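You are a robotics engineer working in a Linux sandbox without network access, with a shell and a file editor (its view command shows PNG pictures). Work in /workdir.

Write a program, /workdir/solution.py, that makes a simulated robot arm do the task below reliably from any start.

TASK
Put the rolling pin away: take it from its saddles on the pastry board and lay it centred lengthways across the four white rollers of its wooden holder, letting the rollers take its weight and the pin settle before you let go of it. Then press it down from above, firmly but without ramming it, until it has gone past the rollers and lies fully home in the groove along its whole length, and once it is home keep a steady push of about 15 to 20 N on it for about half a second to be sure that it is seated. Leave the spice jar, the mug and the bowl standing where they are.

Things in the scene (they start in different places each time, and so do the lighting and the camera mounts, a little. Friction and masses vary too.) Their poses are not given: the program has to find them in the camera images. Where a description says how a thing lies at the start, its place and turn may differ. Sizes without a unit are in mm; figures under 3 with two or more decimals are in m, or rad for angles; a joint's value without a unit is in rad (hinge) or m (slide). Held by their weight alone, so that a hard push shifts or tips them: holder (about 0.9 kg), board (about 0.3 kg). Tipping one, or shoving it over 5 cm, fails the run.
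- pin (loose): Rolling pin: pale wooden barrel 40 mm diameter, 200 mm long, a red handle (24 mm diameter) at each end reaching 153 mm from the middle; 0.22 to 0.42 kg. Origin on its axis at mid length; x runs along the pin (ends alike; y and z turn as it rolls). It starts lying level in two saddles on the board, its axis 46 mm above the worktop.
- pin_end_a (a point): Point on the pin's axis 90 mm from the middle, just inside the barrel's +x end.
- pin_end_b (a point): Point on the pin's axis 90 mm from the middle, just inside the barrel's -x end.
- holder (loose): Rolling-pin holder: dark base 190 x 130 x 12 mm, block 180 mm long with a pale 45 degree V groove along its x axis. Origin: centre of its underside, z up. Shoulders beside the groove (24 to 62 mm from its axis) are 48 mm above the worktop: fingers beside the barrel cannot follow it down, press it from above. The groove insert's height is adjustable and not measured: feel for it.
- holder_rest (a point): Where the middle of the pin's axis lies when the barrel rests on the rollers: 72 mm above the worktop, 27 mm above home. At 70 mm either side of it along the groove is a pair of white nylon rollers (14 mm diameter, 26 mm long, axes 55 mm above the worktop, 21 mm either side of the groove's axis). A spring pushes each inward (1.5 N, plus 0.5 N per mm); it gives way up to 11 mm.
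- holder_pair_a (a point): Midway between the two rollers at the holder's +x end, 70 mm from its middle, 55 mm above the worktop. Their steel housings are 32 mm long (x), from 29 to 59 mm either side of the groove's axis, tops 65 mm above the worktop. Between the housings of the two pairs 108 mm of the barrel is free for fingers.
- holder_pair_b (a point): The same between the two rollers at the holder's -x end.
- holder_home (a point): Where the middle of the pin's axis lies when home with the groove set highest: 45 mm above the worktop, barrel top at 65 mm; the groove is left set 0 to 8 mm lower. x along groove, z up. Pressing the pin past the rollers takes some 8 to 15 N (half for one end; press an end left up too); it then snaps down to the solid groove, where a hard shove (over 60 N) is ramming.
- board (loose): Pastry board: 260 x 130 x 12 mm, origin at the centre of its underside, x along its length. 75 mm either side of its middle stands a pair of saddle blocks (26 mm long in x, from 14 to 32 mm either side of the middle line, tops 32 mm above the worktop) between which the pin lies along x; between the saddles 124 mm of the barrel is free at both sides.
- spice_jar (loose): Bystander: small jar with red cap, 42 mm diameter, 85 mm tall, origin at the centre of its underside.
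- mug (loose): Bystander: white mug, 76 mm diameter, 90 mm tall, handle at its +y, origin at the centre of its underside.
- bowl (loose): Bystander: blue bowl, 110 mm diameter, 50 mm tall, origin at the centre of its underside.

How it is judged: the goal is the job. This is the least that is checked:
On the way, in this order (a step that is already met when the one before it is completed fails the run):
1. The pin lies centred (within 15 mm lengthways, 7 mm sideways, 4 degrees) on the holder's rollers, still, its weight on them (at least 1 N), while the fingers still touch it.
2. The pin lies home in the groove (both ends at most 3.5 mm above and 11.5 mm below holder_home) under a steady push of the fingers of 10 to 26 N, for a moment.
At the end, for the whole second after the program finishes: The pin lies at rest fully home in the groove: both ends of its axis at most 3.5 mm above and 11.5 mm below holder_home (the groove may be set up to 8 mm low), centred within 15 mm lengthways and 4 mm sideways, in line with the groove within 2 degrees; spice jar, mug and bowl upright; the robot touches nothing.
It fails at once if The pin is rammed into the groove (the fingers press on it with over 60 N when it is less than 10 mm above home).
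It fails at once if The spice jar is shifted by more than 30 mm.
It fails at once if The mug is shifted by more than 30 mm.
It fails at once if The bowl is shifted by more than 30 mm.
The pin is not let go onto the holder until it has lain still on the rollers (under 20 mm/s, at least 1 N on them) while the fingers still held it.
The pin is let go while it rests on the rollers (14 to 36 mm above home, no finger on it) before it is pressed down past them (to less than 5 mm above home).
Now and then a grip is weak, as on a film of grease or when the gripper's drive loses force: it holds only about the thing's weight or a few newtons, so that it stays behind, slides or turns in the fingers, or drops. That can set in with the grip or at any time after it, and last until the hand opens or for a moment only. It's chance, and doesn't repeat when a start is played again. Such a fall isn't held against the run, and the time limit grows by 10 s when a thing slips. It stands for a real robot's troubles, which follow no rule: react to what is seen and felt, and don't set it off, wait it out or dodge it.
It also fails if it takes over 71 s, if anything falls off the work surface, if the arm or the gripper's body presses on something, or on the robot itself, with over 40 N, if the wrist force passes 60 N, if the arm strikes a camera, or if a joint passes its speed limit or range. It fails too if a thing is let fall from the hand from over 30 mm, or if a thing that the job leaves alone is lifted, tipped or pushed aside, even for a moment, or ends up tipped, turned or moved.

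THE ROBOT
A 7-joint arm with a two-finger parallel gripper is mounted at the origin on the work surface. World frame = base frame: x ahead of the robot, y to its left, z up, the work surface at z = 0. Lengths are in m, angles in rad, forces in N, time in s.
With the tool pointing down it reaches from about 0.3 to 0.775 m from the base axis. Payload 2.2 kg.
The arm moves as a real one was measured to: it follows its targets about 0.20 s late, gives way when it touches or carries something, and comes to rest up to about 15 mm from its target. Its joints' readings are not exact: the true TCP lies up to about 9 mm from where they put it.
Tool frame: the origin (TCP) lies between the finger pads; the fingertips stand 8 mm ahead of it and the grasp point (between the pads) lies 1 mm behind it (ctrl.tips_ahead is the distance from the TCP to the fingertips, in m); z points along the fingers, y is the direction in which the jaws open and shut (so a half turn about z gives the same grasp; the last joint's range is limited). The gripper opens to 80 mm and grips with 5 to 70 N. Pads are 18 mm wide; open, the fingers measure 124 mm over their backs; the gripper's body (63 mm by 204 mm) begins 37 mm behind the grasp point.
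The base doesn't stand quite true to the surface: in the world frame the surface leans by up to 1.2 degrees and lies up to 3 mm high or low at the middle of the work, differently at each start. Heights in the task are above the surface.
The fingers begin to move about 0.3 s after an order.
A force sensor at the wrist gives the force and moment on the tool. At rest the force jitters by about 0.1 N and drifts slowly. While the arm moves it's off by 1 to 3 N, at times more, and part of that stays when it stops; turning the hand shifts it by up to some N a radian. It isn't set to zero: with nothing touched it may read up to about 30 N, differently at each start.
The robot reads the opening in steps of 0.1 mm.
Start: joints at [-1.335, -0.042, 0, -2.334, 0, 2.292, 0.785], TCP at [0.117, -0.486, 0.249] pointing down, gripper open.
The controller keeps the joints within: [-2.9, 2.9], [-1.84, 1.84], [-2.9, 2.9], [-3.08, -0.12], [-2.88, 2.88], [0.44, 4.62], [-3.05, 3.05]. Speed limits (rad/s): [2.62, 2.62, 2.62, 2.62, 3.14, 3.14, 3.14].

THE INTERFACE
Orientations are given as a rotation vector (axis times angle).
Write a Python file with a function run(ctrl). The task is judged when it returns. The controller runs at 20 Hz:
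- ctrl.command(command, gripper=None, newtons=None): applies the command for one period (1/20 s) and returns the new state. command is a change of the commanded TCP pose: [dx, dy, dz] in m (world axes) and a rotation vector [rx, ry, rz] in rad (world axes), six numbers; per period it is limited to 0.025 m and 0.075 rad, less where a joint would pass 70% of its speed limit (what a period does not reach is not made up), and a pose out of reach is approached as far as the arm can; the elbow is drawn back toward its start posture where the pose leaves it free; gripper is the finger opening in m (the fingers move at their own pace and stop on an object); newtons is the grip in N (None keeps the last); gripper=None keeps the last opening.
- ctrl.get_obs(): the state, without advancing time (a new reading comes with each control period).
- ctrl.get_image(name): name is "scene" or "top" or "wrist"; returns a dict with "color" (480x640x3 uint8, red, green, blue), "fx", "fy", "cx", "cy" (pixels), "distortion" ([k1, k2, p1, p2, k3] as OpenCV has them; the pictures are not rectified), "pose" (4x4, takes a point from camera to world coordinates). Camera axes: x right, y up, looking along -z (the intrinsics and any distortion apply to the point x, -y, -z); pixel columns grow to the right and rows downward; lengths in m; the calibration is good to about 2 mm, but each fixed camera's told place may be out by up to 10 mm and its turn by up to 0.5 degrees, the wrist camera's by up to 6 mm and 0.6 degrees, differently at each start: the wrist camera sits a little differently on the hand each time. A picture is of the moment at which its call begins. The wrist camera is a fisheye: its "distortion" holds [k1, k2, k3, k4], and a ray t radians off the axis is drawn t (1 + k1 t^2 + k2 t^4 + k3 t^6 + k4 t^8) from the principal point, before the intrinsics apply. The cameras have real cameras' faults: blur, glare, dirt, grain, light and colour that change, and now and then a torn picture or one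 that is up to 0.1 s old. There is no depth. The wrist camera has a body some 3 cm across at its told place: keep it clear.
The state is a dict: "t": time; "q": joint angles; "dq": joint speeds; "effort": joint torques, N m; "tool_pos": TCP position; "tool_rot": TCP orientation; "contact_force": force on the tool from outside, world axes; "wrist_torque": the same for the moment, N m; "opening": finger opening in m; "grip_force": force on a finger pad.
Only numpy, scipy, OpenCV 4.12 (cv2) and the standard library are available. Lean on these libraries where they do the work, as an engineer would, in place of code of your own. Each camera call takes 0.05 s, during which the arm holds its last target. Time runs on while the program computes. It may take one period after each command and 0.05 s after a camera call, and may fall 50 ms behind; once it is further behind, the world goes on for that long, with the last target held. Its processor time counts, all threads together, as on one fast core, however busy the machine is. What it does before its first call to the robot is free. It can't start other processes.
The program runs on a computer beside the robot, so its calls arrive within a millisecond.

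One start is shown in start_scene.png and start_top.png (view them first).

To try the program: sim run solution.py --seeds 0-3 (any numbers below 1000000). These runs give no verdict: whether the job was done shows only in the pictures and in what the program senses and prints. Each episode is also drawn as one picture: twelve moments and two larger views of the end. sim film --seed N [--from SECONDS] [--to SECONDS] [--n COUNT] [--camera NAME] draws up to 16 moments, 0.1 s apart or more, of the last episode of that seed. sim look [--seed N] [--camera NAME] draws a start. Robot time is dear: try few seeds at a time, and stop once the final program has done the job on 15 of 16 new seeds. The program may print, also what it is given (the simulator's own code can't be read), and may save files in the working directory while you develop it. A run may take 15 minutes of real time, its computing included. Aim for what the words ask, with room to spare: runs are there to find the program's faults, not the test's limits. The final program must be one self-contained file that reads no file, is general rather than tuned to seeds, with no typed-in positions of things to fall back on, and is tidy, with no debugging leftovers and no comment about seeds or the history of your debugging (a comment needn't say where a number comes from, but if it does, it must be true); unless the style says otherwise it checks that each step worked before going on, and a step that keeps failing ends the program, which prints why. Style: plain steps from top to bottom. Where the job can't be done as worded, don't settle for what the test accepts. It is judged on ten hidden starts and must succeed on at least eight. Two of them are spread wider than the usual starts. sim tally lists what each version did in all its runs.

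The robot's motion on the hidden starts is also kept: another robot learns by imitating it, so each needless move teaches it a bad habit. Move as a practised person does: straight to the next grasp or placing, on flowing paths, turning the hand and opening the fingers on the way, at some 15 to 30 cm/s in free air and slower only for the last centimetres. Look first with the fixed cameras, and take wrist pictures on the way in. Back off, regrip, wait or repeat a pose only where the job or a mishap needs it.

View /workdir/start_scene.png

View /workdir/start_top.png

```bash
cd /workdir; ls -la; sim --help; sim run --help; sim look --help; sim film --help; nproc; python3 -c "import cv2,scipy,numpy;print(cv2.__version__,scipy.__version__,numpy.__version__)"; pip list 2>/dev/null
```

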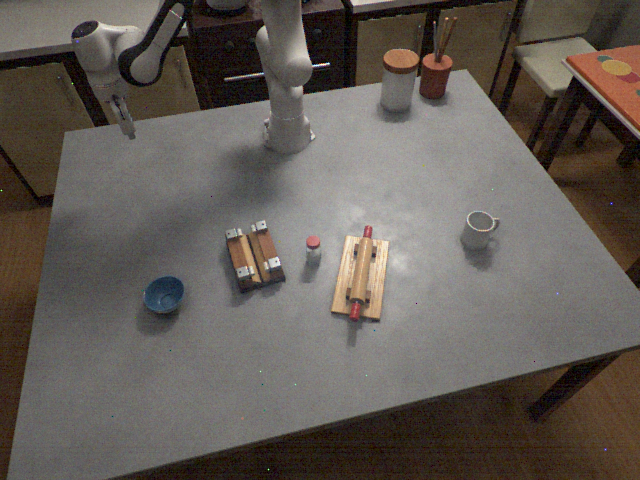

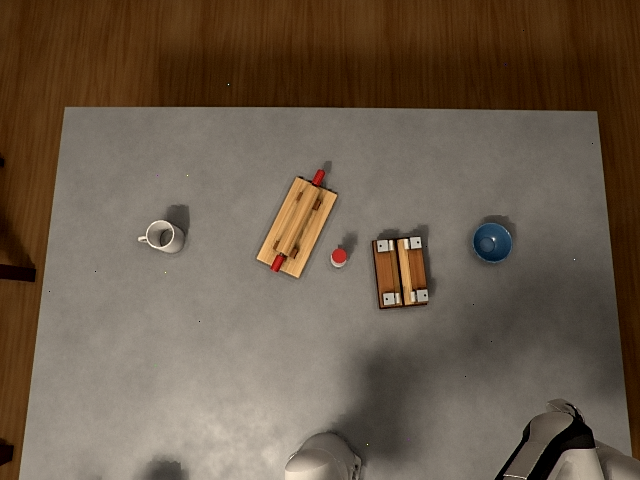

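```text
total 940
drwxr-xr-x  3 agent agent   4096 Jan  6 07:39 .
drwxr-xr-x 23 root  root    4096 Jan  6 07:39 ..
drwxr-xr-x  2 agent agent   4096 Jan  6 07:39 pics
-rw-r--r--  1 agent agent 538633 Jan  1  1970 start_scene.png
-rw-r--r--  1 agent agent 405745 Jan  1  1970 start_top.png
usage: sim [-h] {run,look,film,tally} ...

positional arguments:
  {run,look,film,tally}

options:
  -h, --help            show this help message and exit
usage: sim run [-h] [--seeds SEEDS] [--film] program

positional arguments:
  program

options:
  -h, --help     show this help message and exit
  --seeds SEEDS
  --film
usage: sim look [-h] [--seed SEED] [--camera CAMERA]

options:
  -h, --help       show this help message and exit
  --seed SEED
  --camera CAMERA
usage: sim film [-h] [--seed SEED] [--from START] [--to STOP] [--n N]
                [--camera CAMERA]

options:
  -h, --help       show this help message and exit
  --seed SEED
  --from START
  --to STOP
  --n N
  --camera CAMERA
4
4.12.0 1.16.1 2.3.5
```

```bash
cd /workdir; mkdir -p dev data; cat > dev/cap.py <<'E'
import numpy as np, pickle, os, time
def run(ctrl):
    o=ctrl.get_obs()
    d={'obs':o}
    for n in ('top','scene','wrist'):
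        d[n]=[ctrl.get_image(n) for _ in range(2)]
    print({k:np.round(v,4) for k,v in o.items()})
    print([a for a in dir(ctrl) if not a.startswith('_')], ctrl.tips_ahead)
    for n in ('top','scene','wrist'):
        print(n,{k:np.round(v,4) for k,v in d[n][0].items() if k!='color'})
    i=len([f for f in os.listdir('/workdir/data') if f.startswith('cap')])
    pickle.dump(d,open('/workdir/data/cap_%d_%d.pkl'%(i,int(time.time()*1000)%100000),'wb'))
E
time sim run dev/cap.py --seeds 0-1; ls data pics
```

```text
seed 0: ran (1.6 s)
  peaks (forces smoothed over 0.04 s; joint_speed as a share of its limit): {'wrist_N': 0.05, 'joint_speed': 0.0}
  printed:
    {'t': np.float64(0.0), 'q': array([-1.3351e+00, -4.2300e-02,  4.0000e-04, -2.3339e+00, -0.0000e+00,
            2.2923e+00,  7.8540e-01]), 'dq': array([-0.003 , -0.0006, -0.0027, -0.0002,  0.0012,  0.0039,  0.0005]), 'effort': array([-1.05200e-01, -2.63756e+01, -1.39400e-01,  2.07447e+01,
            4.75800e-01,  2.25080e+00,  1.09000e-02]), 'tool_pos': array([ 0.117 , -0.4863,  0.2496]), 'tool_rot': array([ 2.4672e+00, -1.9441e+00,  8.0000e-04]), 'contact_force': array([  5.133 ,   9.813 , -16.4334]), 'wrist_torque': array([ 0.3242, -0.0128,  0.092 ]), 'grip_force': np.float64(0.0), 'opening': np.float64(0.0805)}
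    ['MotionError', 'command', 'get_image', 'get_obs', 'tips_ahead'] 0.008
    top {'fx': np.float64(432.1133), 'fy': np.float64(431.5667), 'cx': np.float64(324.1533), 'cy': np.float64(239.7867), 'distortion': array([-0.0562,  0.0644,  0.0006,  0.0008, -0.0208]), 'pose': array([[-0.0101,  0.9847, -0.1739,  0.3619],
           [-0.9999, -0.0117, -0.0077, -0.0305],
           [-0.0096,  0.1738,  0.9847,  1.2   ],
           [ 0.    ,  0.    ,  0.    ,  1.    ]])}
    scene {'fx': np.float64(460.7467), 'fy': np.float64(460.8867), 'cx': np.float64(322.04), 'cy': np.float64(240.0533), 'distortion': array([0., 0., 0., 0., 0.]), 'pose': array([[ 0.2211, -0.7816,  0.5833,  1.2888],
           [ 0.9751,  0.1666, -0.1465, -0.191 ],
           [ 0.0173,  0.6011,  0.799 ,  1.0959],
           [ 0.    ,  0.    ,  0.    ,  1.    ]])}
    wrist {'fx': np.float64(213.0), 'fy': np.float64(213.1), 'cx': np.float64(319.5), 'cy': np.float64(239.5), 'distortion': array([-0.0129, -0.0052,  0.    ,  0.    ]), 'pose': array([[-9.723e-01,  2.180e-01,  8.450e-02,  1.251e-01],
           [-2.338e-01, -9.066e-01, -3.512e-01, -5.650e-01],
           [ 1.000e-04, -3.612e-01,  9.325e-01,  3.338e-01],
           [ 0.000e+00,  0.000e+00,  0.000e+00,  1.000e+00]])}
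seed 1: ran (1.6 s)
  peaks (forces smoothed over 0.04 s; joint_speed as a share of its limit): {'wrist_N': 0.07, 'joint_speed': 0.0}
  printed:
    {'t': np.float64(0.0), 'q': array([-1.3351e+00, -4.2300e-02,  2.0000e-04, -2.3339e+00,  0.0000e+00,
            2.2923e+00,  7.8540e-01]), 'dq': array([-0.0026,  0.0006,  0.0029,  0.0024,  0.0018,  0.0028,  0.0011]), 'effort': array([ 4.27800e-01, -2.65439e+01,  4.18700e-01,  2.06693e+01,
            4.75000e-01,  2.23920e+00,  7.90000e-03]), 'tool_pos': array([ 0.1169, -0.4863,  0.2496]), 'tool_rot': array([ 2.4671e+00, -1.9443e+00,  9.0000e-04]), 'contact_force': array([ 1.4468, -9.3926, -4.2386]), 'wrist_torque': array([ 0.0212, -0.0175,  0.0324]), 'grip_force': np.float64(0.0), 'opening': np.float64(0.0805)}
    ['MotionError', 'command', 'get_image', 'get_obs', 'tips_ahead'] 0.008
    top {'fx': np.float64(432.1133), 'fy': np.float64(431.5667), 'cx': np.float64(324.1533), 'cy': np.float64(239.7867), 'distortion': array([-0.0562,  0.0644,  0.0006,  0.0008, -0.0208]), 'pose': array([[-0.0198,  0.9858, -0.1666,  0.3592],
           [-0.9998, -0.0205, -0.0022, -0.0037],
           [-0.0056,  0.1665,  0.986 ,  1.2185],
           [ 0.    ,  0.    ,  0.    ,  1.    ]])}
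    scene {'fx': np.float64(460.7467), 'fy': np.float64(460.8867), 'cx': np.float64(322.04), 'cy': np.float64(240.0533), 'distortion': array([0., 0., 0., 0., 0.]), 'pose': array([[ 0.2532, -0.7557,  0.604 ,  1.3103],
           [ 0.9674,  0.1956, -0.1609, -0.1979],
           [ 0.0034,  0.6251,  0.7806,  1.0409],
           [ 0.    ,  0.    ,  0.    ,  1.    ]])}
    wrist {'fx': np.float64(213.0), 'fy': np.float64(213.1), 'cx': np.float64(319.5), 'cy': np.float64(239.5), 'distortion': array([-0.0129, -0.0052,  0.    ,  0.    ]), 'pose': array([[-9.723e-01,  2.178e-01,  8.450e-02,  1.250e-01],
           [-2.336e-01, -9.067e-01, -3.512e-01, -5.651e-01],
           [ 1.000e-04, -3.612e-01,  9.325e-01,  3.338e-01],
           [ 0.000e+00,  0.000e+00,  0.000e+00,  1.000e+00]])}
2 run
data:
cap_0_49519.pkl
cap_1_49605.pkl

pics:

real	0m4.657s
user	0m0.023s
sys	0m0.008s
```

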